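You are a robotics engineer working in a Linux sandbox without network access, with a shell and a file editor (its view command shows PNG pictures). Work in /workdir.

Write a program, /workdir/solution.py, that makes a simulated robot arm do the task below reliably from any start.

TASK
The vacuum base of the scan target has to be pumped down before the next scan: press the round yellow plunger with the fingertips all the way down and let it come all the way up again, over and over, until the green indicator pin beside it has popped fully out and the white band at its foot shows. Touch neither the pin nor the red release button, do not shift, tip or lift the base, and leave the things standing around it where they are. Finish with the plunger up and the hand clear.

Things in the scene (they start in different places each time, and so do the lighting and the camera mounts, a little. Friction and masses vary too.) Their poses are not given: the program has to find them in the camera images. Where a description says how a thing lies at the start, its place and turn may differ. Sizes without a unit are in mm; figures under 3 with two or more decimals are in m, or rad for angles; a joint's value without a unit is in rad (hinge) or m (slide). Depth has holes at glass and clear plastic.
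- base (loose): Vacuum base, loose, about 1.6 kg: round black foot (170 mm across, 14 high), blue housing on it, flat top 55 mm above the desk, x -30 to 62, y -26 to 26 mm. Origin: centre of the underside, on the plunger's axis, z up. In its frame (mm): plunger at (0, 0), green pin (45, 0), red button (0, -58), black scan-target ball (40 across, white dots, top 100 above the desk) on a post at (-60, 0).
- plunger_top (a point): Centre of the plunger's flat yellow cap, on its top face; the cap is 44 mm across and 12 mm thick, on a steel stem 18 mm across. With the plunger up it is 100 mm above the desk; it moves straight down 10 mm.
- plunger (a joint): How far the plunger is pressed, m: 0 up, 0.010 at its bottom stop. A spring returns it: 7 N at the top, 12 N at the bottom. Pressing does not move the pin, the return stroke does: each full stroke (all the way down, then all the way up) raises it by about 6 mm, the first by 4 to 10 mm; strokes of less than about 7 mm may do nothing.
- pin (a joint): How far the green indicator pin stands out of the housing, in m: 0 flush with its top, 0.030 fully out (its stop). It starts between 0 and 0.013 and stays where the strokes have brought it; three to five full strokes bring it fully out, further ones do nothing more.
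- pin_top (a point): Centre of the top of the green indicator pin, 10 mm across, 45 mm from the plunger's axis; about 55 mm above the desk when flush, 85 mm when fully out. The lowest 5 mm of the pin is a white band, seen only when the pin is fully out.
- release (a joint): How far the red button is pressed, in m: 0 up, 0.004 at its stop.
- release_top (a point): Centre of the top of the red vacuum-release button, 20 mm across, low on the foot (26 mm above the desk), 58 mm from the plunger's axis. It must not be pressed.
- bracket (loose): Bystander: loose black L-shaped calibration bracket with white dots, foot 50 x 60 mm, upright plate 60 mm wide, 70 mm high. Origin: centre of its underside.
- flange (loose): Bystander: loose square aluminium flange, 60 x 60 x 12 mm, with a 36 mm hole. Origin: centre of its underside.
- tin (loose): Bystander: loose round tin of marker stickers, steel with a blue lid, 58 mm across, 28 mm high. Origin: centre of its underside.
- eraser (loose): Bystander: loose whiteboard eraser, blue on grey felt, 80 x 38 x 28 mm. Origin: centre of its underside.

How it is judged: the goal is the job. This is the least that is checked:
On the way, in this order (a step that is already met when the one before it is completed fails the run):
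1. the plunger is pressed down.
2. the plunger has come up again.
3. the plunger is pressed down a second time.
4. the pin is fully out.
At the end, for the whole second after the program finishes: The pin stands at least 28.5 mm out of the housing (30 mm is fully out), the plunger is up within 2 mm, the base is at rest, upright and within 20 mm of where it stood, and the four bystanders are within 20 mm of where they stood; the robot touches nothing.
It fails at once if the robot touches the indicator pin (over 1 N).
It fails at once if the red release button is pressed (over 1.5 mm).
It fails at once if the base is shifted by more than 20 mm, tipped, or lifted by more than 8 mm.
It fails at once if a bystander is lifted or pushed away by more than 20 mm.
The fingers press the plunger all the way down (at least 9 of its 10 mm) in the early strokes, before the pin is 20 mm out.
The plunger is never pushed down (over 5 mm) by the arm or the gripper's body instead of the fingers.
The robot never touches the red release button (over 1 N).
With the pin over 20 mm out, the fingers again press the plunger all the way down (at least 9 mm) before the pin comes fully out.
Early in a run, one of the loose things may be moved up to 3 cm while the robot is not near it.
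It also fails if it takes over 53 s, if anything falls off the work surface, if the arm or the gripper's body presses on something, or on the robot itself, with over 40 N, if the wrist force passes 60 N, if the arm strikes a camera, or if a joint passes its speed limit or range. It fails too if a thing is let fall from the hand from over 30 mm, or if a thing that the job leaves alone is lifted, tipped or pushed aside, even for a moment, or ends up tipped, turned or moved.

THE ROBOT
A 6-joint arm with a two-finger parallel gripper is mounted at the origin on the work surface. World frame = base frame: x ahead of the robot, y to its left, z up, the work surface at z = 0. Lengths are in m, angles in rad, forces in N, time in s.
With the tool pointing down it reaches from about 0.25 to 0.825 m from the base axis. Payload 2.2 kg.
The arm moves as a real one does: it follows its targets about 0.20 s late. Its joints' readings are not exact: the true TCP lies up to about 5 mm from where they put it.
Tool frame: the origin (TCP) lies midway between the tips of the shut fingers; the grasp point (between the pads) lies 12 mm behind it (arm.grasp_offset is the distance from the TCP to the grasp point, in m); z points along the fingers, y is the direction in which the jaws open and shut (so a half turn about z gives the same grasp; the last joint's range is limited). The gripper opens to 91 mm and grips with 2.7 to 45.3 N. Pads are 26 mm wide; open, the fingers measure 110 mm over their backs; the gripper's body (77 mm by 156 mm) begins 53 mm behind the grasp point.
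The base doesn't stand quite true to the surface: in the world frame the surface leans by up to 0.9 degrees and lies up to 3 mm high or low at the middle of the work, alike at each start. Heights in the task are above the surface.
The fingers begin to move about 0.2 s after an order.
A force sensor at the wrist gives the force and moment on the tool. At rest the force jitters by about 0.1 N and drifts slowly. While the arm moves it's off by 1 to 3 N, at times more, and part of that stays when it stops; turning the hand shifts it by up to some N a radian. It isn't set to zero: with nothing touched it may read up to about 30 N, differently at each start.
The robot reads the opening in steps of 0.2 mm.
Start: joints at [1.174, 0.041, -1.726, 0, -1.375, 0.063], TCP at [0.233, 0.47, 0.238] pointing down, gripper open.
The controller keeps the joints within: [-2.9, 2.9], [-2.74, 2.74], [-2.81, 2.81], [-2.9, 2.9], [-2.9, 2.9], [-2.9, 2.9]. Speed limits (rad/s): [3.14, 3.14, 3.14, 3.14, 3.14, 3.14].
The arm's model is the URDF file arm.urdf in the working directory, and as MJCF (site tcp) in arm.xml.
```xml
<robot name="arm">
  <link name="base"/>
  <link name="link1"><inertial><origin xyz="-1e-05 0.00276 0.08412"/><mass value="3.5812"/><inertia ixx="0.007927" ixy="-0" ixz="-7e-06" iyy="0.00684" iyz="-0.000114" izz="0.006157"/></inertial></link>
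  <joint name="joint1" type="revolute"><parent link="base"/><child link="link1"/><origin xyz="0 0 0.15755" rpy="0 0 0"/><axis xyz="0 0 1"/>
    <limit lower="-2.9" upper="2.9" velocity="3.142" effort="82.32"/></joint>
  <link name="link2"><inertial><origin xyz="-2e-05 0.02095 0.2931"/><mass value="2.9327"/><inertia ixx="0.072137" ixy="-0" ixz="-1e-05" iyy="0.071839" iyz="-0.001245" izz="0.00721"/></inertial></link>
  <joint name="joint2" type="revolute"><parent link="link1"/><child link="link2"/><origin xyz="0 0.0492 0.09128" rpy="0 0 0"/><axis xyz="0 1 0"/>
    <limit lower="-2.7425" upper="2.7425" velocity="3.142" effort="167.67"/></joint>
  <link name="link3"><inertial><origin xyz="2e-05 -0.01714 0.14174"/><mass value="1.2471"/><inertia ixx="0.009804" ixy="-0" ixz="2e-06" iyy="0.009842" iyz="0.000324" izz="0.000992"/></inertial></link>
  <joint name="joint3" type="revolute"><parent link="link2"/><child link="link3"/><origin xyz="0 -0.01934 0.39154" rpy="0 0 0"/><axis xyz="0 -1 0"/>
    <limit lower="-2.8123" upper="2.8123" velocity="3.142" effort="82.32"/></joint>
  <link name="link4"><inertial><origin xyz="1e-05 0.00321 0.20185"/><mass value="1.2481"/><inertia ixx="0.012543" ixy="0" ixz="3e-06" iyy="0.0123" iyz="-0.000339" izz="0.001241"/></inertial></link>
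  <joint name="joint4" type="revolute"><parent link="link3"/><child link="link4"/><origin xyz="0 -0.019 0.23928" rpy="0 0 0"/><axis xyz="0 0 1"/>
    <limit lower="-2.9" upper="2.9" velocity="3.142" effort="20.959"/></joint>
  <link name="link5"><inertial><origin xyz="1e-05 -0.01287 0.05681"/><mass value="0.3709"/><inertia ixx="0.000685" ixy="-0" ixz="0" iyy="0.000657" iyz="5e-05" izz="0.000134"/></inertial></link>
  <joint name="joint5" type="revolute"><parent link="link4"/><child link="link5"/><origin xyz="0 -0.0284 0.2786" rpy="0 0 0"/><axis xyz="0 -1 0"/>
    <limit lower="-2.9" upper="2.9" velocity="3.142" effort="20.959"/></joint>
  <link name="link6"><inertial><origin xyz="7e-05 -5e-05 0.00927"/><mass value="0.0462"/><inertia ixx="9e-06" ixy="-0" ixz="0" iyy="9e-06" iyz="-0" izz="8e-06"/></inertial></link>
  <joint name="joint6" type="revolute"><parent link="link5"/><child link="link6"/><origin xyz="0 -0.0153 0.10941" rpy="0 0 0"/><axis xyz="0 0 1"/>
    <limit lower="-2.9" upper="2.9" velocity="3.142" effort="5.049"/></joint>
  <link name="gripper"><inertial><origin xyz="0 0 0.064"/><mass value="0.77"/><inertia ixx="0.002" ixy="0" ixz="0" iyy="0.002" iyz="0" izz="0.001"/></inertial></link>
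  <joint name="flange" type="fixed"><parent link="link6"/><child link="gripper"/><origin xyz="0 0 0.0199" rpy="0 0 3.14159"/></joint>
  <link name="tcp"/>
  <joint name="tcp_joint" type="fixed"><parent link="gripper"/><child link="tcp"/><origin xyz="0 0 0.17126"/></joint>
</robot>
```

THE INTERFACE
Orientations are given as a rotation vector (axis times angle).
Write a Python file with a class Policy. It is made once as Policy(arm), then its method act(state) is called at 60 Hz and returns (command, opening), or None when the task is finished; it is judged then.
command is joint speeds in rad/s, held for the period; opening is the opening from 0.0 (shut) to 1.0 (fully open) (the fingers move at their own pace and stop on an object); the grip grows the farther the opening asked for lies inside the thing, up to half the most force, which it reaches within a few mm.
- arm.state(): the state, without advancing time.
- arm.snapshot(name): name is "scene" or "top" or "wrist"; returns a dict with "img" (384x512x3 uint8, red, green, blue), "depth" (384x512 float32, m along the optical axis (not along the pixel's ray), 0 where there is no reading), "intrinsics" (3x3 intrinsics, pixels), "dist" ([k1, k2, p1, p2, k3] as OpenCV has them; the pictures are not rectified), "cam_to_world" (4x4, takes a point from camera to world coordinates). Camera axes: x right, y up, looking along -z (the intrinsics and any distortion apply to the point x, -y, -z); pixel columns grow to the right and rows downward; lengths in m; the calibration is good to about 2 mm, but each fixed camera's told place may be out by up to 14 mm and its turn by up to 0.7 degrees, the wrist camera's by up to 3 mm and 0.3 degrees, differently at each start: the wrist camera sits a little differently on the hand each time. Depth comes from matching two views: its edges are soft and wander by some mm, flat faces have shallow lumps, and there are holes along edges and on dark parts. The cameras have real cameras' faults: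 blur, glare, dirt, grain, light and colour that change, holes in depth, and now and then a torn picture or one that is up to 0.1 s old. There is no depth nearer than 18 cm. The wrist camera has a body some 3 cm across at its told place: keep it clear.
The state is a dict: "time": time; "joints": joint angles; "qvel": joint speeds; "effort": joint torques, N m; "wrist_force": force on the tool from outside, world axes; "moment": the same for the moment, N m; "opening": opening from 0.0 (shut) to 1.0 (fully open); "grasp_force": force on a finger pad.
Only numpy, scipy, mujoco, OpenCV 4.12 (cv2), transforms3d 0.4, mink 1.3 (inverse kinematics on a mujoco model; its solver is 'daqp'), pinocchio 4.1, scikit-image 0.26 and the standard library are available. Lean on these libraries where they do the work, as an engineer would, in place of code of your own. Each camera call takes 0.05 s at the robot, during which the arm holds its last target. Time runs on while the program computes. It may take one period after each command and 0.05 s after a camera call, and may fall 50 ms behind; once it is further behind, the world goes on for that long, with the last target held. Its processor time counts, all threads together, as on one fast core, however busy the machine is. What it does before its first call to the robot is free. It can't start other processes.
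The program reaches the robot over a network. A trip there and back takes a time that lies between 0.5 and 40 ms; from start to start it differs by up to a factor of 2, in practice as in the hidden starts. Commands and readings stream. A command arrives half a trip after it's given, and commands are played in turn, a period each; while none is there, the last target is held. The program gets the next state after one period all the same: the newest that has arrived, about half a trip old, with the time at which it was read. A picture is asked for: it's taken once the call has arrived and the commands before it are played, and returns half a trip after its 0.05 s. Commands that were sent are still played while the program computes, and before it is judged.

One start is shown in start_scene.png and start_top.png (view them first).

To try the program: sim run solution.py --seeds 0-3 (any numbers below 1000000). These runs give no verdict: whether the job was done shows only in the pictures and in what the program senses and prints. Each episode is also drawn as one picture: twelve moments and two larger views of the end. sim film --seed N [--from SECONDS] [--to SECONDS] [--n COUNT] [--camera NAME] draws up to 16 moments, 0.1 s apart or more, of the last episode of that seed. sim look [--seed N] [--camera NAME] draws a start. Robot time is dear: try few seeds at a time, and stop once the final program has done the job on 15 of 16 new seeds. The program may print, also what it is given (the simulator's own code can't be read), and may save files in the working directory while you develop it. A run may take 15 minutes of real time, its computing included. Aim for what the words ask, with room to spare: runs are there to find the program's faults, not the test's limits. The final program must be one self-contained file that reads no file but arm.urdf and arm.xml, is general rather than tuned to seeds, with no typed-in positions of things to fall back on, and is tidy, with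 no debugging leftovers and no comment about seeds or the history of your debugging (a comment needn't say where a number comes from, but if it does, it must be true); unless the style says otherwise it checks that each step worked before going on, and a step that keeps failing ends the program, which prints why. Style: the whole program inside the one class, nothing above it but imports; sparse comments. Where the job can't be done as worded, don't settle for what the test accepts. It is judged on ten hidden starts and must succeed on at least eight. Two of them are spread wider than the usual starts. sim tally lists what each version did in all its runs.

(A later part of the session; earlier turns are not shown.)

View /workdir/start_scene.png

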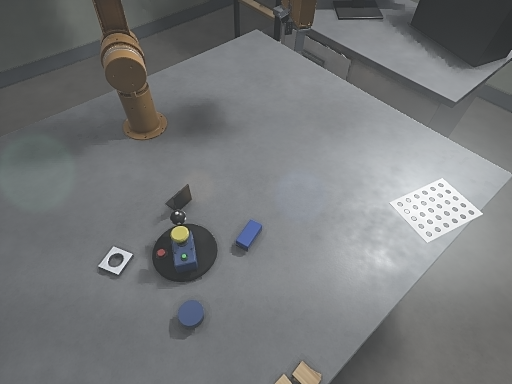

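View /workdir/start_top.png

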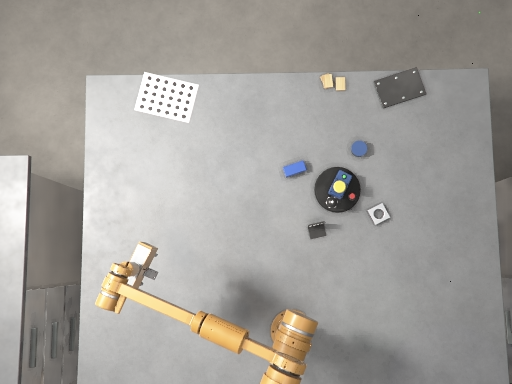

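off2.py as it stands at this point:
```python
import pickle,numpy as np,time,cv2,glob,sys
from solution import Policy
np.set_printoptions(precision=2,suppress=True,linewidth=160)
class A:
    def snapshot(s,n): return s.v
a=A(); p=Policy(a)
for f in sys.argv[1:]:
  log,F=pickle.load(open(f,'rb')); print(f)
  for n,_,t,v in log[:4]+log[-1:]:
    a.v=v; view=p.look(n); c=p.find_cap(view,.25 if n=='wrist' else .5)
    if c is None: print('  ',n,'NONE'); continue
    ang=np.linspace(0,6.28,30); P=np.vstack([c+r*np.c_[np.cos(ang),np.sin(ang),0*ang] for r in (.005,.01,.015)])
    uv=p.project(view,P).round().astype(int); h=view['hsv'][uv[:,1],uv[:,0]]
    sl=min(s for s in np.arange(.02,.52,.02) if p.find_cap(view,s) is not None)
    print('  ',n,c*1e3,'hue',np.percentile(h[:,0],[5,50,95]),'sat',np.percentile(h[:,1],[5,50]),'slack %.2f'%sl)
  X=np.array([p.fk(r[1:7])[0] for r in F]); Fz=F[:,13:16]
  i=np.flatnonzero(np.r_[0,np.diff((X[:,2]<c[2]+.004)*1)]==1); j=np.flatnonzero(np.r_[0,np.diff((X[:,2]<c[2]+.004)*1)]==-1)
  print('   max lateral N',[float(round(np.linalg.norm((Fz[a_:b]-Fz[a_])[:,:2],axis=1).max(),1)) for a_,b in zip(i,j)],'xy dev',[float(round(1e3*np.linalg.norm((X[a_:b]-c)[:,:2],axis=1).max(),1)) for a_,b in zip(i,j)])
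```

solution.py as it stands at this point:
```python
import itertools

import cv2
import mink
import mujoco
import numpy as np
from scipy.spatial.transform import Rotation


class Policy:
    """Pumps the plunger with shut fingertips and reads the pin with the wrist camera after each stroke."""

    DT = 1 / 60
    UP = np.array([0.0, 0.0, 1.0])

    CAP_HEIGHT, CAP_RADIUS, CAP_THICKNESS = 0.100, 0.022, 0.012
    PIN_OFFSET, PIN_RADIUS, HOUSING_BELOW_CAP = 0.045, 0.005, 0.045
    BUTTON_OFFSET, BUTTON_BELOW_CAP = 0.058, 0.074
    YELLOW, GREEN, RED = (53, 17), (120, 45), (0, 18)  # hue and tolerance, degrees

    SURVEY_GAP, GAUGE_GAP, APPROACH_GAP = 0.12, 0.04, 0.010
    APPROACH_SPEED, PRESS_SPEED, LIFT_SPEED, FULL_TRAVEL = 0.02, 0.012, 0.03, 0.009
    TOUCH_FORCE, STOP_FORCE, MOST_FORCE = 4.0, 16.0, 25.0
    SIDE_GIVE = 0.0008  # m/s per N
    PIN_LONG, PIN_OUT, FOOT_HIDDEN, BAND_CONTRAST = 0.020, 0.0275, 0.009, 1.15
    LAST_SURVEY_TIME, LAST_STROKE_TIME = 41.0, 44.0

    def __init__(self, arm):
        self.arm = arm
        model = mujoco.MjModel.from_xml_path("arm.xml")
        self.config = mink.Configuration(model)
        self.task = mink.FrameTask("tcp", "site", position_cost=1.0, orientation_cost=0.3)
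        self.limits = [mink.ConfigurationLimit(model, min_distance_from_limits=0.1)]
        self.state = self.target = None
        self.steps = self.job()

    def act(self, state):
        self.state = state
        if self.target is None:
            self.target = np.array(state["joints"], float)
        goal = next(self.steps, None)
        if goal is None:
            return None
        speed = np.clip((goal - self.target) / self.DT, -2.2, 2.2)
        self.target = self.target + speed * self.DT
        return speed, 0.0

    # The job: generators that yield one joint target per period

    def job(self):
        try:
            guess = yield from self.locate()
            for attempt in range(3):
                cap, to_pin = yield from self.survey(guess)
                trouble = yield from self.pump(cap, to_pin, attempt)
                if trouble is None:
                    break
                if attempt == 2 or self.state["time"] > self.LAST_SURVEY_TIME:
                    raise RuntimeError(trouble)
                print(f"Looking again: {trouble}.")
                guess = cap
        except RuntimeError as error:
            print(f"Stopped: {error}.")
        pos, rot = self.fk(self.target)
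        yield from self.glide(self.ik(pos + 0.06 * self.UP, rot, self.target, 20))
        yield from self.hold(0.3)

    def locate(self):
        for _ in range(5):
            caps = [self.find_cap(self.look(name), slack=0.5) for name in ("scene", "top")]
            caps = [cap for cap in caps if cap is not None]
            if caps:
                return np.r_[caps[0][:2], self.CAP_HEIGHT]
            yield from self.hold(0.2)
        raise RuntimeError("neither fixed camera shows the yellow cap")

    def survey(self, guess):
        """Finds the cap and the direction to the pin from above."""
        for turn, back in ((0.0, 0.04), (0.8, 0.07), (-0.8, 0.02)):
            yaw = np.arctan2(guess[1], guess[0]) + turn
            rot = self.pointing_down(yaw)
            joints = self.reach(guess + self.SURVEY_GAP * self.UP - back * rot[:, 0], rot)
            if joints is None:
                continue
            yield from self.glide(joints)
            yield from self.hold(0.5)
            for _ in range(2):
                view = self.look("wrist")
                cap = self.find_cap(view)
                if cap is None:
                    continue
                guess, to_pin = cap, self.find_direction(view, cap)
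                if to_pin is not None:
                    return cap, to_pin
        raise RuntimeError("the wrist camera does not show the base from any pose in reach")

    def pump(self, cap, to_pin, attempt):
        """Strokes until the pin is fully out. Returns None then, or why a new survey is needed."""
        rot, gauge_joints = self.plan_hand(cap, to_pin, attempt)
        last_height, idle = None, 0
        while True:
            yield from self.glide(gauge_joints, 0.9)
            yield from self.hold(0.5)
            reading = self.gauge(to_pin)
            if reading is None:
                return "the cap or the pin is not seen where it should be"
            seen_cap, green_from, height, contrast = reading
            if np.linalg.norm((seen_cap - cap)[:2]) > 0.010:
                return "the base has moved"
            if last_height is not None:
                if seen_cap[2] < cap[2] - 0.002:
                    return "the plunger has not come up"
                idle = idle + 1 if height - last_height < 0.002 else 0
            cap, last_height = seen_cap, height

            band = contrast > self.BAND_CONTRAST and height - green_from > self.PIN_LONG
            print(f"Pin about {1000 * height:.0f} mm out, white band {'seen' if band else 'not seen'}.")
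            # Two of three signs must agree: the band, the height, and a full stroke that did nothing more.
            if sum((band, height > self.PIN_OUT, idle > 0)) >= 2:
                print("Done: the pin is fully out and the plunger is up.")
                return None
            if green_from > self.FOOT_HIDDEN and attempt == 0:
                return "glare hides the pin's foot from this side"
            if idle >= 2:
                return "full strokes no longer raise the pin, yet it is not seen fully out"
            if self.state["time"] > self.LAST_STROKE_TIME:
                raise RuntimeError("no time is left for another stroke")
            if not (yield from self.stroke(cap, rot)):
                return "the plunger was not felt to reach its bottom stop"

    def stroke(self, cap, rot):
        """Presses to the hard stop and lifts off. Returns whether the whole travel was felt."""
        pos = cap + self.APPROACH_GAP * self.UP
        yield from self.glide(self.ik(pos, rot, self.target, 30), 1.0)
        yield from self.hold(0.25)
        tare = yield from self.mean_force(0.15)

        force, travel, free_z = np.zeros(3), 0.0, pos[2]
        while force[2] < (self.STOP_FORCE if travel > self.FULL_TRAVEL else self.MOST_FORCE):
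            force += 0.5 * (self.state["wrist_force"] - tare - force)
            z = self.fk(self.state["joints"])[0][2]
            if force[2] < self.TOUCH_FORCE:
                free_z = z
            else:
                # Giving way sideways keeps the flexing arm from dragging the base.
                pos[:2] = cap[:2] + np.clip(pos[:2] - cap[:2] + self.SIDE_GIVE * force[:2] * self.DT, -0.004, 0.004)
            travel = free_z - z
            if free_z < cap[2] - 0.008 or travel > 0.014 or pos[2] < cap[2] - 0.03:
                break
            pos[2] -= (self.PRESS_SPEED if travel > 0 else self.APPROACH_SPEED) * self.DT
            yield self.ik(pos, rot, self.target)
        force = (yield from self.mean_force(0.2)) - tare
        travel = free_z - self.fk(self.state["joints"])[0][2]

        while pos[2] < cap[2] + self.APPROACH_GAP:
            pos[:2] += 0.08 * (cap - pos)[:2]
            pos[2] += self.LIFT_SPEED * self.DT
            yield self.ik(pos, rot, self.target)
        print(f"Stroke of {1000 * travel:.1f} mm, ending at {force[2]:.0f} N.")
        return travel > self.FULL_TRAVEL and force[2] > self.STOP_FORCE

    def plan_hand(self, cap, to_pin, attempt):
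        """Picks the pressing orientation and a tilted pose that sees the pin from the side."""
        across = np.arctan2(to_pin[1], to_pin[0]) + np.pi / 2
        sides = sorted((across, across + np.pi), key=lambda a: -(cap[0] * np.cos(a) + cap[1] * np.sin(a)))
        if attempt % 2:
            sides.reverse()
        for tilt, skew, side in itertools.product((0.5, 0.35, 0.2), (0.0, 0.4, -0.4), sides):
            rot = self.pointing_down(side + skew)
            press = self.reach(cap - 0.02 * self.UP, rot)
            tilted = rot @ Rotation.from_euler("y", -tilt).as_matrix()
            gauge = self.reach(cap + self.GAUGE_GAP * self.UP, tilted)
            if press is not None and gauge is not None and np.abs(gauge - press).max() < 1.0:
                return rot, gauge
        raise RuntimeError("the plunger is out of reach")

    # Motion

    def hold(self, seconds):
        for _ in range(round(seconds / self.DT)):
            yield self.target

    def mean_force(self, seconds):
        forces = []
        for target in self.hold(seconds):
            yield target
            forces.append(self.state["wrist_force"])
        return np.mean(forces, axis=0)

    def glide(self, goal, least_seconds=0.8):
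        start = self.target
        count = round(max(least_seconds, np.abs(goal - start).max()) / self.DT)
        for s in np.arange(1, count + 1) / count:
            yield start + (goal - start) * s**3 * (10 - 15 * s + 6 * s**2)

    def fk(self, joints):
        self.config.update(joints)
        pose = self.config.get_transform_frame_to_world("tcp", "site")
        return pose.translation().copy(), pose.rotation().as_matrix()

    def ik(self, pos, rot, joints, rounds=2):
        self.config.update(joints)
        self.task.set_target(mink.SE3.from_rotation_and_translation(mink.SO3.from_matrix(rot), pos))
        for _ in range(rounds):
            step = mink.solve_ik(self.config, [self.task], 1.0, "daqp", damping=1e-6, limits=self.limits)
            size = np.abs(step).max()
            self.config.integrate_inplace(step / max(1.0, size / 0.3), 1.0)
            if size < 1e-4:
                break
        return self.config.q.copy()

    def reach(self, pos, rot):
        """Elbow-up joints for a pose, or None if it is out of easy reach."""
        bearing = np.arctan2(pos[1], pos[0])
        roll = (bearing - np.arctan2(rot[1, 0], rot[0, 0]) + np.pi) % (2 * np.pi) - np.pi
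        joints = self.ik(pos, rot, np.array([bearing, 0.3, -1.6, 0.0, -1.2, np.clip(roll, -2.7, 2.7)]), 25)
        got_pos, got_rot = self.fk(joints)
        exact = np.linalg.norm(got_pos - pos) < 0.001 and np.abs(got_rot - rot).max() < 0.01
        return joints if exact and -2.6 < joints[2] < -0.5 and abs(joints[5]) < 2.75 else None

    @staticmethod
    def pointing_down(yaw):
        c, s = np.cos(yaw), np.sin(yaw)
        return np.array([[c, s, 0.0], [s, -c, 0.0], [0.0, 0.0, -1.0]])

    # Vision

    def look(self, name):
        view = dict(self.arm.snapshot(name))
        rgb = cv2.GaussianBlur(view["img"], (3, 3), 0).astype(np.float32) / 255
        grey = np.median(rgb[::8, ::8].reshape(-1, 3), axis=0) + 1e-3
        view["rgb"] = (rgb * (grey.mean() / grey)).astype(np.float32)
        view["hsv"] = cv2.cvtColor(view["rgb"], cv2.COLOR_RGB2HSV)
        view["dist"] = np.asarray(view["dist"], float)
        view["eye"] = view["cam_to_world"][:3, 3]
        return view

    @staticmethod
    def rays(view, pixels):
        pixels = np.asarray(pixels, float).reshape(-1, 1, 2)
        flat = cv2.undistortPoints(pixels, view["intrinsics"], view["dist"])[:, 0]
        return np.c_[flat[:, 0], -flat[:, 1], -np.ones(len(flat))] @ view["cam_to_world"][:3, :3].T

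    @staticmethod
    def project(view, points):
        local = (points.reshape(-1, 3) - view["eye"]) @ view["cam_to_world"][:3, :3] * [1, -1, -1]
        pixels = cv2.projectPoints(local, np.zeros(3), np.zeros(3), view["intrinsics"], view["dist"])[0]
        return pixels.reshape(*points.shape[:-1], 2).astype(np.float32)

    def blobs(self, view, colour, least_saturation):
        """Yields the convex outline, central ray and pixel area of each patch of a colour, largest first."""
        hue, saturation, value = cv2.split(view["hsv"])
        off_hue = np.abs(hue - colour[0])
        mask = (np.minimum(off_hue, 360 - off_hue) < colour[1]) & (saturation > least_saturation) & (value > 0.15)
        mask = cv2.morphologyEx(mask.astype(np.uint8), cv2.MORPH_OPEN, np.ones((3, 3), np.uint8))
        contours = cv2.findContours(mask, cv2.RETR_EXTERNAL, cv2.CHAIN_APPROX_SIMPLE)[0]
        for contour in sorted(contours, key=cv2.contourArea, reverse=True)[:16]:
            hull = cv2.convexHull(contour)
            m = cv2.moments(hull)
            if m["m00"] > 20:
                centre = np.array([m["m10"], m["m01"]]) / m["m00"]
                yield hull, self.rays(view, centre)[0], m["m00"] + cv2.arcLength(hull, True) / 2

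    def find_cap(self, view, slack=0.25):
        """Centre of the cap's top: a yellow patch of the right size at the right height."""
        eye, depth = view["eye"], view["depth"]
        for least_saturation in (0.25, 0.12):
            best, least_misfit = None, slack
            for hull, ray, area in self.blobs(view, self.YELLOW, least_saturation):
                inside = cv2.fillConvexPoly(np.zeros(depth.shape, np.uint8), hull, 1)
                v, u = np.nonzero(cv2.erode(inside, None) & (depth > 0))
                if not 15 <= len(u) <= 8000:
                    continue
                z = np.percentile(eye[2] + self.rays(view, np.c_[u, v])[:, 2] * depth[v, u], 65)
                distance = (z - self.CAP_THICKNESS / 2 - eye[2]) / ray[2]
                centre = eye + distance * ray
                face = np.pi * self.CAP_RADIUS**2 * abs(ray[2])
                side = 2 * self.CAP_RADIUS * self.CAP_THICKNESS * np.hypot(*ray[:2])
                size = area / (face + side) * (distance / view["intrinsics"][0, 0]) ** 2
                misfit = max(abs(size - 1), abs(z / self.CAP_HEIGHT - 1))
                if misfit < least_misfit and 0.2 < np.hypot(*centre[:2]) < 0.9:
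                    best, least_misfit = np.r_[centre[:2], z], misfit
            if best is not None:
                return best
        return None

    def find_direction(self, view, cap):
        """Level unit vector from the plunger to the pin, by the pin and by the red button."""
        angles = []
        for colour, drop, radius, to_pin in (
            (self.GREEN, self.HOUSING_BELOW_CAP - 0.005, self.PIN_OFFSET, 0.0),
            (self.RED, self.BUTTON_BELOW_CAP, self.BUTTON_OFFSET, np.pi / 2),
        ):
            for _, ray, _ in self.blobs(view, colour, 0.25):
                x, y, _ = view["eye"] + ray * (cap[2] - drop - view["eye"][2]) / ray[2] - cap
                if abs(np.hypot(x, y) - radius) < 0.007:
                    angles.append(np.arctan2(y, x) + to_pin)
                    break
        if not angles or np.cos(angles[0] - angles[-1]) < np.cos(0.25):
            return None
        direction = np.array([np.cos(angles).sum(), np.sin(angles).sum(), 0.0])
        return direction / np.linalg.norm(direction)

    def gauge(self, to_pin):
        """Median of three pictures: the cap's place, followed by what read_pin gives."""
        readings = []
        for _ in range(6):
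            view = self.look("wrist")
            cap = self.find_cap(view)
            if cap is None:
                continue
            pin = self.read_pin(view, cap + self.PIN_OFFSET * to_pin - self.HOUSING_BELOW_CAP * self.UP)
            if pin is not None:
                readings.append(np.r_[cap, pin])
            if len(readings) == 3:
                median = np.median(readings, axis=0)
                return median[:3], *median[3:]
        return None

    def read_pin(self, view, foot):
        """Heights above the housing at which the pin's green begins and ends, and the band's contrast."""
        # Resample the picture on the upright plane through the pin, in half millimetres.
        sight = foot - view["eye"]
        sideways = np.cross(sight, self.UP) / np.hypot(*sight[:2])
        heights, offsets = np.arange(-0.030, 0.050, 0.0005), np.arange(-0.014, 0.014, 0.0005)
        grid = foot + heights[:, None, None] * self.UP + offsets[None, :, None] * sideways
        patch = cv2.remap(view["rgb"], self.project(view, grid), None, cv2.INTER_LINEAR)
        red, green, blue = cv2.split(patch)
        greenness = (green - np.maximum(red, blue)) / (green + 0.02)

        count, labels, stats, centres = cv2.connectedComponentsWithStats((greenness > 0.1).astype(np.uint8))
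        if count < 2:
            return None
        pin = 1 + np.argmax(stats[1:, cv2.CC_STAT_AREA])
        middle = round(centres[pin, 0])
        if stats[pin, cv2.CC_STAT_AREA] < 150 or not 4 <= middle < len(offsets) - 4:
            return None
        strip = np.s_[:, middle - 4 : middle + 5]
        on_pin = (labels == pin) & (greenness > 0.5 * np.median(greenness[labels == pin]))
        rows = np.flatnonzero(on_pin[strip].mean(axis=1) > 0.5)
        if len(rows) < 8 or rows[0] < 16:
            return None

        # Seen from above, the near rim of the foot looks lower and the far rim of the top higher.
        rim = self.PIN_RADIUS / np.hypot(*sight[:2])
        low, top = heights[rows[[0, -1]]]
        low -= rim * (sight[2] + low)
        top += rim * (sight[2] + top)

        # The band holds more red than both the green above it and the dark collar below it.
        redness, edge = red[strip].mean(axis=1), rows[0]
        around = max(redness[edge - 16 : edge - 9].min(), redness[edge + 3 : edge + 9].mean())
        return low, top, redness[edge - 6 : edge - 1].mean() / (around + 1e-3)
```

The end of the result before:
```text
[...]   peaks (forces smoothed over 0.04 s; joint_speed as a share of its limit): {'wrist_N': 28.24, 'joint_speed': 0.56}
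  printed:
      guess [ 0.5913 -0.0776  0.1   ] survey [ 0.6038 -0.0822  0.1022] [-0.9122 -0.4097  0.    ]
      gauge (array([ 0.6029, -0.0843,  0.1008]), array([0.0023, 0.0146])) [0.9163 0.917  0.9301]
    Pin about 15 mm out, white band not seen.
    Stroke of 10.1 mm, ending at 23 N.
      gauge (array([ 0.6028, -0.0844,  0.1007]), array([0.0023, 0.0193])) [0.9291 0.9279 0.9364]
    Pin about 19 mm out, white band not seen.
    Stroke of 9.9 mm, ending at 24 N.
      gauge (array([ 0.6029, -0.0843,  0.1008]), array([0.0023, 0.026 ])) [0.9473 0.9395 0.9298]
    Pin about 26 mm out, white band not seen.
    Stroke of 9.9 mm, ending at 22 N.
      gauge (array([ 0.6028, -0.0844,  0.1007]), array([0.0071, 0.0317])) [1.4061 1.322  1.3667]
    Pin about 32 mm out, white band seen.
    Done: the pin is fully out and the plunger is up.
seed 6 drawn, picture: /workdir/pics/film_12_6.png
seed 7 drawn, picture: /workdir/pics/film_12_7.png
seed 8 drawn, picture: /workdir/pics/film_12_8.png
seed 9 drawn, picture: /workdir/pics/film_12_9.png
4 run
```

```bash
cd /workdir; cat > zoom.py <<'E'
import pickle,cv2,numpy as np,sys
from solution import Policy
class A:
    def snapshot(s,n): return s.v
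a=A(); p=Policy(a); R=[]
for f in sys.argv[1:]:
  log,F=pickle.load(open(f,'rb')); W=[v for n,_,t,v in log if n=='wrist']
  a.v=W[0]; v=p.look('w'); c=p.find_cap(v); d=p.find_direction(v,c)
  row=[]
  for w in (W[-4],W[-1]):
    a.v=w; v=p.look('w'); u,y=p.project(v,(c+.045*d-.03*p.UP)[None])[0].astype(int)
    row.append(cv2.resize(w['img'][y-38:y+38,u-30:u+30,::-1],(240,304),interpolation=cv2.INTER_CUBIC))
  R.append(cv2.putText(np.hstack(row),f[3:-4],(5,20),0,.6,(0,255,255)))
while len(R)%4: R.append(R[0]*0)
cv2.imwrite('m.png',np.vstack([np.hstack(R[k:k+4]) for k in range(0,len(R),4)]))
E
python3 zoom.py d/s*.pkl old/s*.pkl; python3 off2.py d/s*.pkl
```

View /workdir/m.png

```text
d/s0.441_0.147.pkl
   scene [451.89 138.89  90.06] hue [50.92 51.6  52.11] sat [0.35 0.49] slack 0.12
   top [443.02 133.8  110.53] hue [49.82 50.01 50.66] sat [0.5  0.58] slack 0.12
   wrist [441.35 146.55 104.9 ] hue [54.01 54.28 54.66] sat [0.52 0.55] slack 0.06
   wrist [445.01 145.2  103.63] hue [56.61 57.17 57.63] sat [0.51 0.53] slack 0.12
   wrist [444.98 145.19 103.65] hue [57.4  57.88 57.95] sat [0.52 0.54] slack 0.12
   max lateral N [8.5, 8.4, 9.1, 8.8] xy dev [2.6, 2.6, 2.7, 2.7]
d/s0.548_-0.148.pkl
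   scene [ 548.1  -147.3   102.34] hue [45.   46.38 47.48] sat [0.37 0.5 ] slack 0.04
   top [ 548.19 -161.8    90.12] hue [44.7  45.95 47.24] sat [0.46 0.54] slack 0.10
   wrist [ 547.8  -148.49  104.01] hue [49.95 50.58 51.41] sat [0.49 0.53] slack 0.06
   wrist [ 550.24 -149.8   102.24] hue [49.17 50.78 51.45] sat [0.44 0.5 ] slack 0.10
   wrist [ 550.2  -149.73  102.12] hue [46.29 47.36 49.03] sat [0.48 0.55] slack 0.10
   max lateral N [8.0, 7.8, 7.6, 7.9, 7.8] xy dev [2.6, 2.8, 2.7, 2.8, 3.6]
d/s0.567_0.125.pkl
   scene [559.14 126.72 102.11] hue [48.15 48.65 49.21] sat [0.27 0.4 ] slack 0.02
   top [573.67 117.31  97.73] hue [55.91 57.04 57.99] sat [0.4  0.46] slack 0.04
   wrist [566.63 125.02 101.57] hue [47.87 48.26 48.94] sat [0.59 0.59] slack 0.02
   wrist [569.2  123.51 101.08] hue [47.6  48.05 48.96] sat [0.53 0.56] slack 0.08
   wrist [569.27 123.51 101.05] hue [47.84 48.28 48.92] sat [0.51 0.54] slack 0.08
   max lateral N [8.0, 8.3, 8.2] xy dev [2.6, 2.6, 2.6]
d/s0.604_-0.082.pkl
   scene [591.3  -77.58 101.13] hue [42.95 44.61 45.04] sat [0.38 0.54] slack 0.04
   top [616.17 -83.46  96.92] hue [56.98 58.38 59.17] sat [0.27 0.31] slack 0.06
   wrist [603.82 -82.23 102.2 ] hue [46.83 47.36 48.2 ] sat [0.54 0.56] slack 0.04
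   wrist [602.9  -84.3  100.75] hue [43.65 44.23 44.62] sat [0.48 0.54] slack 0.12
   wrist [602.89 -84.37 100.74] hue [42.31 42.8  43.36] sat [0.49 0.54] slack 0.12
   max lateral N [9.0, 8.2, 7.5] xy dev [2.8, 2.7, 2.7]
```

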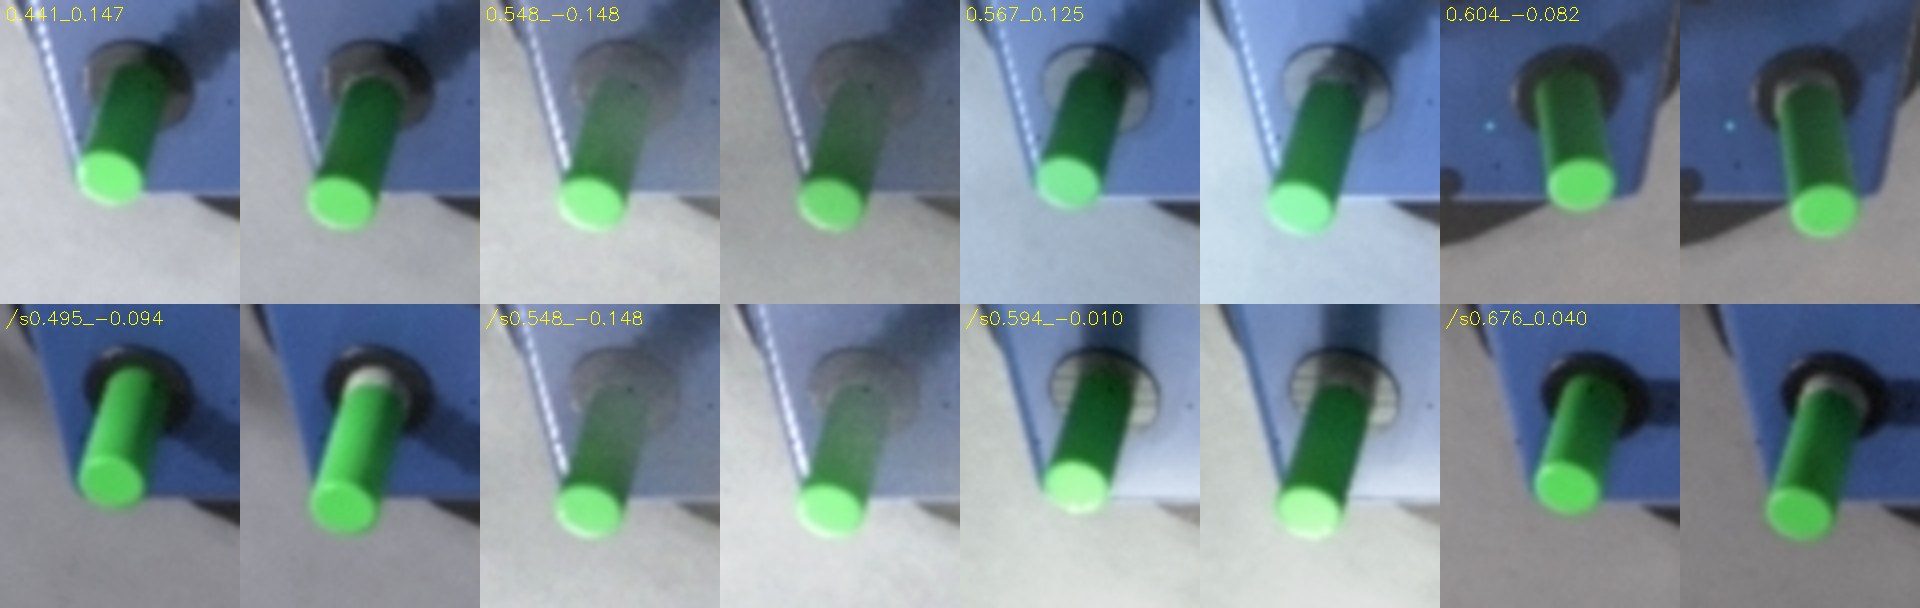

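```bash
cd /workdir; python3 - <<'E'
s=open('solution.py').read()
def rep(a,b):
    global s
    assert a in s,a
    s=s.replace(a,b)
rep("last_height, idle = None, 0","last_height, foot, idle = None, np.inf, 0")
rep("cap, last_height = seen_cap, height\n","cap, last_height, foot = seen_cap, height, min(foot, green_from)\n")
rep("            band = contrast > self.BAND_CONTRAST and height - green_from > self.PIN_LONG\n",
"""            # The band shows as a pale gap between the pin's foot and the full length of its green.
            band = contrast > 1.1 and green_from - foot > 0.003 and height - green_from > 0.020
""")
rep("PIN_LONG, PIN_OUT, FOOT_HIDDEN, BAND_CONTRAST = 0.020, 0.0275, 0.009, 1.15","PIN_OUT, FOOT_HIDDEN = 0.028, 0.010")
rep("for tilt, skew, side in itertools.product((0.5, 0.35, 0.2), (0.0, 0.4, -0.4), sides):","for tilt, side, skew in itertools.product((0.5, 0.35, 0.2), sides, (0.0, 0.3, -0.3, 0.55, -0.55)):")
rep("and the dark collar below it","and the collar below it")
open('solution.py','w').write(s)
E
cat > off3.py <<'E'
import numpy as np,time
from solution import Policy
np.set_printoptions(precision=4,suppress=True)
p=Policy(None)
q0=np.array([1.174, 0.041, -1.726, 0, -1.375, 0.063])
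def low(a,b): return min(p.fk(a+(b-a)*s)[0][2] for s in np.linspace(0,1,21))
for r in (.3,.4,.5,.6,.7,.75,.8):
  out=[];same=0;n=0;tm=0
  for az in (-.7,0,.7):
   for yaw in np.arange(0,6.28,.15):
    rs=[]
    for att in (0,1):
     cap=np.array([r*np.cos(az),r*np.sin(az),.1]); R=p.pointing_down(az)
     s=p.reach(cap+.12*p.UP-.04*R[:,0],R); t=time.time()
     rot,g=p.plan_hand(cap,np.array([np.cos(yaw),np.sin(yaw),0]),att); rs.append(rot[:,0]); tm=max(tm,time.time()-t)
     ap=p.ik(cap+.01*p.UP,rot,g,30); up=p.ik(p.fk(g)[0]+.06*p.UP,p.fk(g)[1],g,20)
     out.append([low(q0,s),low(s,g),low(g,ap),np.arccos(-p.fk(g)[1][2,2]),-np.linalg.norm(p.fk(ap)[0]-cap-.01*p.UP),-np.abs(g-ap).max(),low(g,up),-np.abs(g-up).max(),-abs(up[5])])
    same+=rs[0]@rs[1]>0; n+=1
  print(r,same,n,np.min(out,0),tm)
E
python3 off3.py; mv d/s*.pkl old/; cat solution.py tail.txt > dev.py; sim run dev.py --seeds 6,10,11,12 || true
```

```text
0.3 21 126 [ 0.22    0.14    0.1096  0.5    -0.     -0.6585  0.14   -0.133  -2.0779] 0.008609533309936523
0.4 0 126 [ 0.22    0.14    0.1096  0.5    -0.     -0.6167  0.14   -0.1428 -2.4145] 0.005375385284423828
0.5 0 126 [ 0.22    0.14    0.1096  0.5    -0.     -0.5842  0.14   -0.1358 -2.4019] 0.005263805389404297
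0.6 0 126 [ 0.22    0.14    0.1096  0.5    -0.     -0.6263  0.14   -0.1229 -2.4099] 0.003289461135864258
0.7 0 126 [ 0.22    0.14    0.1096  0.5    -0.     -0.7223  0.14   -0.111  -2.4514] 0.003288745880126953
0.75 8 126 [ 0.22    0.14    0.1096  0.5    -0.     -0.6578  0.14   -0.1348 -2.5096] 0.008372068405151367
0.8 48 126 [ 0.22    0.14    0.1096  0.5    -0.     -0.6314  0.14   -0.137  -2.5278] 0.015919923782348633
seed 6: ran (34.64 s)
  peaks (forces smoothed over 0.04 s; joint_speed as a share of its limit): {'wrist_N': 26.67, 'joint_speed': 0.59}
  printed:
      guess [ 0.5481 -0.1473  0.1   ] survey [ 0.5478 -0.1489  0.1041] [0.2201 0.9755 0.    ]
      gauge (array([ 0.5503, -0.1498,  0.1022]), array([0.0039, 0.0046])) [0.7391 0.7586 0.7208]
    Pin about 5 mm out, white band not seen.
    Stroke of 10.1 mm, ending at 22 N.
      gauge (array([ 0.5503, -0.1498,  0.1022]), array([0.0112, 0.0133])) [0.8008 0.8115 0.7462]
    Pin about 13 mm out, white band not seen.
    Looking again: glare hides the pin's foot from this side.
      guess [ 0.5478 -0.1489  0.1041] survey [ 0.5478 -0.1486  0.104 ] [0.2154 0.9765 0.    ]
      gauge (array([ 0.5465, -0.1499,  0.1042]), array([0.0018, 0.0129])) [0.8524 0.8068 0.8527]
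    Pin about 13 mm out, white band not seen.
    Stroke of 10.0 mm, ending at 21 N.
      gauge (array([ 0.5465, -0.15  ,  0.1043]), array([0.0018, 0.0191])) [0.8425 0.8184 0.8064]
    Pin about 19 mm out, white band not seen.
    Stroke of 9.9 mm, ending at 22 N.
      gauge (array([ 0.5464, -0.1499,  0.1043]), array([0.0018, 0.0252])) [0.8076 0.8017 0.8328]
    Pin about 25 mm out, white band not seen.
    Stroke of 9.8 mm, ending at 22 N.
      gauge (array([ 0.5464, -0.1499,  0.1043]), array([0.0071, 0.0309])) [1.4883 1.4338 1.488 ]
    Pin about 31 mm out, white band seen.
    Done: the pin is fully out and the plunger is up.
seed 10: ran (29.15 s)
  peaks (forces smoothed over 0.04 s; joint_speed as a share of its limit): {'wrist_N': 27.66, 'joint_speed': 0.57}
  printed:
      guess [ 0.5569 -0.1366  0.1   ] survey [ 0.5551 -0.1436  0.1001] [-0.0313 -0.9995  0.    ]
      gauge (array([ 0.5555, -0.1447,  0.0994]), array([0.0017, 0.0064])) [1.0112 1.0003 0.9992]
    Pin about 6 mm out, white band not seen.
    Stroke of 10.0 mm, ending at 22 N.
      gauge (array([ 0.5556, -0.1447,  0.0995]), array([0.0007, 0.0126])) [0.6884 0.6588 0.6831]
    Pin about 13 mm out, white band not seen.
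    Stroke of 9.8 mm, ending at 22 N.
      gauge (array([ 0.5555, -0.1447,  0.0995]), array([0.0003, 0.0183])) [0.6439 0.635  0.7151]
    Pin about 18 mm out, white band not seen.
    Stroke of 9.8 mm, ending at 22 N.
      gauge (array([ 0.5556, -0.1447,  0.0995]), array([0.0003, 0.025 ])) [0.6327 0.6258 0.663 ]
    Pin about 25 mm out, white band not seen.
    Stroke of 10.0 mm, ending at 22 N.
      gauge (array([ 0.5556, -0.1447,  0.0995]), array([0.007 , 0.0313])) [2.2442 2.2347 2.3289]
    Pin about 31 mm out, white band seen.
    Done: the pin is fully out and the plunger is up.
seed 11: ran (29.02 s)
  peaks (forces smoothed over 0.04 s; joint_speed as a share of its limit): {'wrist_N': 29.78, 'joint_speed': 0.56}
  printed:
      guess [ 0.4928 -0.0793  0.1   ] survey [ 0.5026 -0.0692  0.1015] [ 0.4149 -0.9099  0.    ]
      gauge (array([ 0.5053, -0.0695,  0.1009]), array([0.0023, 0.0094])) [0.8845 0.87   0.8723]
    Pin about 9 mm out, white band not seen.
    Stroke of 10.0 mm, ending at 21 N.
      gauge (array([ 0.5053, -0.0695,  0.1009]), array([0.0023, 0.0141])) [0.8387 0.8241 0.8442]
    Pin about 14 mm out, white band not seen.
    Stroke of 9.8 mm, ending at 21 N.
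      gauge (array([ 0.5053, -0.0695,  0.101 ]), array([0.0023, 0.0203])) [0.8162 0.8428 0.8253]
    Pin about 20 mm out, white band not seen.
    Stroke of 9.8 mm, ending at 22 N.
      gauge (array([ 0.5053, -0.0695,  0.1009]), array([0.0023, 0.0265])) [0.7971 0.8024 0.7957]
    Pin about 27 mm out, white band not seen.
    Stroke of 10.0 mm, ending at 22 N.
      gauge (array([ 0.5053, -0.0695,  0.1009]), array([0.0076, 0.0322])) [1.8171 1.8504 1.8743]
    Pin about 32 mm out, white band seen.
    Done: the pin is fully out and the plunger is up.
seed 12: ran (24.05 s)
  peaks (forces smoothed over 0.04 s; joint_speed as a share of its limit): {'wrist_N': 28.33, 'joint_speed': 0.55}
  printed:
      guess [0.6055 0.1875 0.1   ] survey [0.6039 0.1931 0.103 ] [0.9383 0.3458 0.    ]
      gauge (array([0.6055, 0.1883, 0.1021]), array([0.0011, 0.0128])) [0.6484 0.6685 0.657 ]
    Pin about 13 mm out, white band not seen.
    Stroke of 10.1 mm, ending at 23 N.
      gauge (array([0.6055, 0.1882, 0.1021]), array([0.0011, 0.0185])) [0.8317 0.5488 0.7659]
    Pin about 18 mm out, white band not seen.
    Stroke of 10.0 mm, ending at 24 N.
      gauge (array([0.6055, 0.1882, 0.1021]), array([0.0011, 0.0247])) [0.8044 0.7931 0.7077]
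    Pin about 25 mm out, white band not seen.
    Stroke of 10.0 mm, ending at 24 N.
      gauge (array([0.6055, 0.1882, 0.1021]), array([0.0064, 0.0303])) [1.7939 2.2257 2.0077]
    Pin about 30 mm out, white band seen.
    Done: the pin is fully out and the plunger is up.
seed 6 drawn, picture: /workdir/pics/film_16_6.png
seed 10 drawn, picture: /workdir/pics/film_16_10.png
seed 11 drawn, picture: /workdir/pics/film_16_11.png
seed 12 drawn, picture: /workdir/pics/film_16_12.png
4 run
```

```bash
cd /workdir; python3 - <<'E'
s=open('solution.py').read()
def rep(a,b):
    global s
    assert a in s,a
    s=s.replace(a,b)
rep("""            pin = self.read_pin(view, cap + self.PIN_OFFSET * to_pin - self.HOUSING_BELOW_CAP * self.UP)
            if pin is not None:
                readings.append(np.r_[cap, pin])
""","""            pin = self.read_pin(view, cap + self.PIN_OFFSET * to_pin - self.HOUSING_BELOW_CAP * self.UP)
            readings.append(np.r_[cap, pin or (0.0, 0.0, 0.0)])  # an unseen pin counts as flush
""")
rep("the cap or the pin is not seen where it should be","the cap is not seen from the side")
rep("""        pos = cap + self.APPROACH_GAP * self.UP
""","""        if self.state["opening"] > 0.05:
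            raise RuntimeError("the fingers have not shut")
        pos = cap + self.APPROACH_GAP * self.UP
""")
rep("count, labels, stats, centres =","count, labels, stats, centres =")
open('solution.py','w').write(s)
E
sed -n 1,165p solution.py; sim run solution.py --seeds 100-107
```

```text
import itertools

import cv2
import mink
import mujoco
import numpy as np
from scipy.spatial.transform import Rotation


class Policy:
    """Pumps the plunger with shut fingertips and reads the pin with the wrist camera after each stroke."""

    DT = 1 / 60
    UP = np.array([0.0, 0.0, 1.0])

    CAP_HEIGHT, CAP_RADIUS, CAP_THICKNESS = 0.100, 0.022, 0.012
    PIN_OFFSET, PIN_RADIUS, HOUSING_BELOW_CAP = 0.045, 0.005, 0.045
    BUTTON_OFFSET, BUTTON_BELOW_CAP = 0.058, 0.074
    YELLOW, GREEN, RED = (53, 17), (120, 45), (0, 18)  # hue and tolerance, degrees

    SURVEY_GAP, GAUGE_GAP, APPROACH_GAP = 0.12, 0.04, 0.010
    APPROACH_SPEED, PRESS_SPEED, LIFT_SPEED, FULL_TRAVEL = 0.02, 0.012, 0.03, 0.009
    TOUCH_FORCE, STOP_FORCE, MOST_FORCE = 4.0, 16.0, 25.0
    SIDE_GIVE = 0.0008  # m/s per N
    PIN_OUT, FOOT_HIDDEN = 0.028, 0.010
    LAST_SURVEY_TIME, LAST_STROKE_TIME = 41.0, 44.0

    def __init__(self, arm):
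        self.arm = arm
        model = mujoco.MjModel.from_xml_path("arm.xml")
        self.config = mink.Configuration(model)
        self.task = mink.FrameTask("tcp", "site", position_cost=1.0, orientation_cost=0.3)
        self.limits = [mink.ConfigurationLimit(model, min_distance_from_limits=0.1)]
        self.state = self.target = None
        self.steps = self.job()

    def act(self, state):
        self.state = state
        if self.target is None:
            self.target = np.array(state["joints"], float)
        goal = next(self.steps, None)
        if goal is None:
            return None
        speed = np.clip((goal - self.target) / self.DT, -2.2, 2.2)
        self.target = self.target + speed * self.DT
        return speed, 0.0

    # The job: generators that yield one joint target per period

    def job(self):
        try:
            guess = yield from self.locate()
            for attempt in range(3):
                cap, to_pin = yield from self.survey(guess)
                trouble = yield from self.pump(cap, to_pin, attempt)
                if trouble is None:
                    break
                if attempt == 2 or self.state["time"] > self.LAST_SURVEY_TIME:
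                    raise RuntimeError(trouble)
                print(f"Looking again: {trouble}.")
                guess = cap
        except RuntimeError as error:
            print(f"Stopped: {error}.")
        pos, rot = self.fk(self.target)
        yield from self.glide(self.ik(pos + 0.06 * self.UP, rot, self.target, 20))
        yield from self.hold(0.3)

    def locate(self):
        for _ in range(5):
            caps = [self.find_cap(self.look(name), slack=0.5) for name in ("scene", "top")]
            caps = [cap for cap in caps if cap is not None]
            if caps:
                return np.r_[caps[0][:2], self.CAP_HEIGHT]
            yield from self.hold(0.2)
        raise RuntimeError("neither fixed camera shows the yellow cap")

    def survey(self, guess):
        """Finds the cap and the direction to the pin from above."""
        for turn, back in ((0.0, 0.04), (0.8, 0.07), (-0.8, 0.02)):
            yaw = np.arctan2(guess[1], guess[0]) + turn
            rot = self.pointing_down(yaw)
            joints = self.reach(guess + self.SURVEY_GAP * self.UP - back * rot[:, 0], rot)
            if joints is None:
                continue
            yield from self.glide(joints)
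            yield from self.hold(0.5)
            for _ in range(2):
                view = self.look("wrist")
                cap = self.find_cap(view)
                if cap is None:
                    continue
                guess, to_pin = cap, self.find_direction(view, cap)
                if to_pin is not None:
                    return cap, to_pin
        raise RuntimeError("the wrist camera does not show the base from any pose in reach")

    def pump(self, cap, to_pin, attempt):
        """Strokes until the pin is fully out. Returns None then, or why a new survey is needed."""
        rot, gauge_joints = self.plan_hand(cap, to_pin, attempt)
        last_height, foot, idle = None, np.inf, 0
        while True:
            yield from self.glide(gauge_joints, 0.9)
            yield from self.hold(0.5)
            reading = self.gauge(to_pin)
            if reading is None:
                return "the cap is not seen from the side"
            seen_cap, green_from, height, contrast = reading
            if np.linalg.norm((seen_cap - cap)[:2]) > 0.010:
                return "the base has moved"
            if last_height is not None:
                if seen_cap[2] < cap[2] - 0.002:
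                    return "the plunger has not come up"
                idle = idle + 1 if height - last_height < 0.002 else 0
            cap, last_height, foot = seen_cap, height, min(foot, green_from)

            # The band shows as a pale gap between the pin's foot and the full length of its green.
            band = contrast > 1.1 and green_from - foot > 0.003 and height - green_from > 0.020
            print(f"Pin about {1000 * height:.0f} mm out, white band {'seen' if band else 'not seen'}.")
            # Two of three signs must agree: the band, the height, and a full stroke that did nothing more.
            if sum((band, height > self.PIN_OUT, idle > 0)) >= 2:
                print("Done: the pin is fully out and the plunger is up.")
                return None
            if green_from > self.FOOT_HIDDEN and attempt == 0:
                return "glare hides the pin's foot from this side"
            if idle >= 2:
                return "full strokes no longer raise the pin, yet it is not seen fully out"
            if self.state["time"] > self.LAST_STROKE_TIME:
                raise RuntimeError("no time is left for another stroke")
            if not (yield from self.stroke(cap, rot)):
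                return "the plunger was not felt to reach its bottom stop"

    def stroke(self, cap, rot):
        """Presses to the hard stop and lifts off. Returns whether the whole travel was felt."""
        if self.state["opening"] > 0.05:
            raise RuntimeError("the fingers have not shut")
        pos = cap + self.APPROACH_GAP * self.UP
        yield from self.glide(self.ik(pos, rot, self.target, 30), 1.0)
        yield from self.hold(0.25)
        tare = yield from self.mean_force(0.15)

        force, travel, free_z = np.zeros(3), 0.0, pos[2]
        while force[2] < (self.STOP_FORCE if travel > self.FULL_TRAVEL else self.MOST_FORCE):
            force += 0.5 * (self.state["wrist_force"] - tare - force)
            z = self.fk(self.state["joints"])[0][2]
            if force[2] < self.TOUCH_FORCE:
                free_z = z
            else:
                # Giving way sideways keeps the flexing arm from dragging the base.
                pos[:2] = cap[:2] + np.clip(pos[:2] - cap[:2] + self.SIDE_GIVE * force[:2] * self.DT, -0.004, 0.004)
            travel = free_z - z
            if free_z < cap[2] - 0.008 or travel > 0.014 or pos[2] < cap[2] - 0.03:
                break
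            pos[2] -= (self.PRESS_SPEED if travel > 0 else self.APPROACH_SPEED) * self.DT
            yield self.ik(pos, rot, self.target)
        force = (yield from self.mean_force(0.2)) - tare
        travel = free_z - self.fk(self.state["joints"])[0][2]

        while pos[2] < cap[2] + self.APPROACH_GAP:
            pos[:2] += 0.08 * (cap - pos)[:2]
            pos[2] += self.LIFT_SPEED * self.DT
            yield self.ik(pos, rot, self.target)
        print(f"Stroke of {1000 * travel:.1f} mm, ending at {force[2]:.0f} N.")
        return travel > self.FULL_TRAVEL and force[2] > self.STOP_FORCE

    def plan_hand(self, cap, to_pin, attempt):
seed 100: ran (30.09 s, 0.06 s of it while the program computed)
  peaks (forces smoothed over 0.04 s; joint_speed as a share of its limit): {'wrist_N': 27.9, 'joint_speed': 0.55}
  printed:
    Pin about 7 mm out, white band not seen.
    Stroke of 10.0 mm, ending at 22 N.
    Pin about 13 mm out, white band not seen.
    Stroke of 9.9 mm, ending at 22 N.
    Pin about 20 mm out, white band not seen.
    Stroke of 9.9 mm, ending at 23 N.
    Pin about 26 mm out, white band not seen.
    Stroke of 10.0 mm, ending at 23 N.
    Pin about 32 mm out, white band seen.
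    Done: the pin is fully out and the plunger is up.
seed 101: ran (36.73 s, 0.12 s of it while the program computed)
  peaks (forces smoothed over 0.04 s; joint_speed as a share of its limit): {'wrist_N': 28.37, 'joint_speed': 0.56}
  printed:
    Pin about 4 mm out, white band not seen.
    Stroke of 10.1 mm, ending at 24 N.
    Pin about 10 mm out, white band not seen.
    Stroke of 10.0 mm, ending at 22 N.
    Pin about 13 mm out, white band not seen.
    Stroke of 9.9 mm, ending at 24 N.
    Pin about 19 mm out, white band not seen.
    Stroke of 10.0 mm, ending at 23 N.
    Pin about 25 mm out, white band not seen.
    Stroke of 10.0 mm, ending at 23 N.
    Pin about 31 mm out, white band seen.
    Done: the pin is fully out and the plunger is up.
seed 102: ran (22.5 s, 0.07 s of it while the program computed)
  peaks (forces smoothed over 0.04 s; joint_speed as a share of its limit): {'wrist_N': 25.74, 'joint_speed': 0.57}
  printed:
    Pin about 9 mm out, white band not seen.
    Stroke of 10.0 mm, ending at 21 N.
    Pin about 19 mm out, white band not seen.
    Stroke of 10.0 mm, ending at 22 N.
    Pin about 25 mm out, white band not seen.
    Stroke of 10.0 mm, ending at 22 N.
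    Pin about 31 mm out, white band seen.
    Done: the pin is fully out and the plunger is up.
seed 103: ran (23.94 s, 0.07 s of it while the program computed)
  peaks (forces smoothed over 0.04 s; joint_speed as a share of its limit): {'wrist_N': 29.2, 'joint_speed': 0.57}
  printed:
    Pin about 10 mm out, white band not seen.
    Stroke of 10.1 mm, ending at 22 N.
    Pin about 16 mm out, white band not seen.
    Stroke of 9.9 mm, ending at 22 N.
    Pin about 25 mm out, white band not seen.
    Stroke of 9.9 mm, ending at 22 N.
    Pin about 30 mm out, white band seen.
    Done: the pin is fully out and the plunger is up.
seed 104: ran (29.78 s)
  peaks (forces smoothed over 0.04 s; joint_speed as a share of its limit): {'wrist_N': 27.71, 'joint_speed': 0.56}
  printed:
    Pin about 11 mm out, white band not seen.
    Stroke of 10.1 mm, ending at 22 N.
    Pin about 20 mm out, white band not seen.
    Stroke of 10.0 mm, ending at 22 N.
    Pin about 27 mm out, white band not seen.
    Stroke of 9.8 mm, ending at 23 N.
    Pin about 33 mm out, white band not seen.
    Stroke of 9.8 mm, ending at 22 N.
    Pin about 33 mm out, white band not seen.
    Done: the pin is fully out and the plunger is up.
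seed 105: ran (22.87 s)
  peaks (forces smoothed over 0.04 s; joint_speed as a share of its limit): {'wrist_N': 27.28, 'joint_speed': 0.45}
  printed:
    Pin about 11 mm out, white band not seen.
    Stroke of 10.1 mm, ending at 22 N.
    Pin about 19 mm out, white band not seen.
    Stroke of 9.9 mm, ending at 21 N.
    Pin about 26 mm out, white band not seen.
    Stroke of 9.9 mm, ending at 22 N.
    Pin about 32 mm out, white band seen.
    Done: the pin is fully out and the plunger is up.
seed 106: ran (29.22 s)
  peaks (forces smoothed over 0.04 s; joint_speed as a share of its limit): {'wrist_N': 29.91, 'joint_speed': 0.57}
  printed:
    Pin about 6 mm out, white band not seen.
    Stroke of 10.1 mm, ending at 22 N.
    Pin about 13 mm out, white band not seen.
    Stroke of 9.9 mm, ending at 22 N.
    Pin about 19 mm out, white band not seen.
    Stroke of 9.9 mm, ending at 22 N.
    Pin about 25 mm out, white band not seen.
    Stroke of 9.9 mm, ending at 22 N.
    Pin about 31 mm out, white band seen.
    Done: the pin is fully out and the plunger is up.
seed 107: ran (29.38 s, 0.08 s of it while the program computed)
  peaks (forces smoothed over 0.04 s; joint_speed as a share of its limit): {'wrist_N': 28.86, 'joint_speed': 0.56}
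  printed:
    Pin about 8 mm out, white band not seen.
    Stroke of 10.0 mm, ending at 22 N.
    Pin about 13 mm out, white band not seen.
    Stroke of 9.9 mm, ending at 23 N.
    Pin about 18 mm out, white band not seen.
    Stroke of 9.9 mm, ending at 23 N.
    Pin about 24 mm out, white band not seen.
    Stroke of 9.9 mm, ending at 24 N.
    Pin about 31 mm out, white band seen.
    Done: the pin is fully out and the plunger is up.
seed 100 drawn, picture: /workdir/pics/film_24_100.png
seed 101 drawn, picture: /workdir/pics/film_24_101.png
seed 102 drawn, picture: /workdir/pics/film_24_102.png
seed 103 drawn, picture: /workdir/pics/film_24_103.png
seed 104 drawn, picture: /workdir/pics/film_24_104.png
seed 105 drawn, picture: /workdir/pics/film_24_105.png
seed 106 drawn, picture: /workdir/pics/film_24_106.png
seed 107 drawn, picture: /workdir/pics/film_24_107.png
8 run
```

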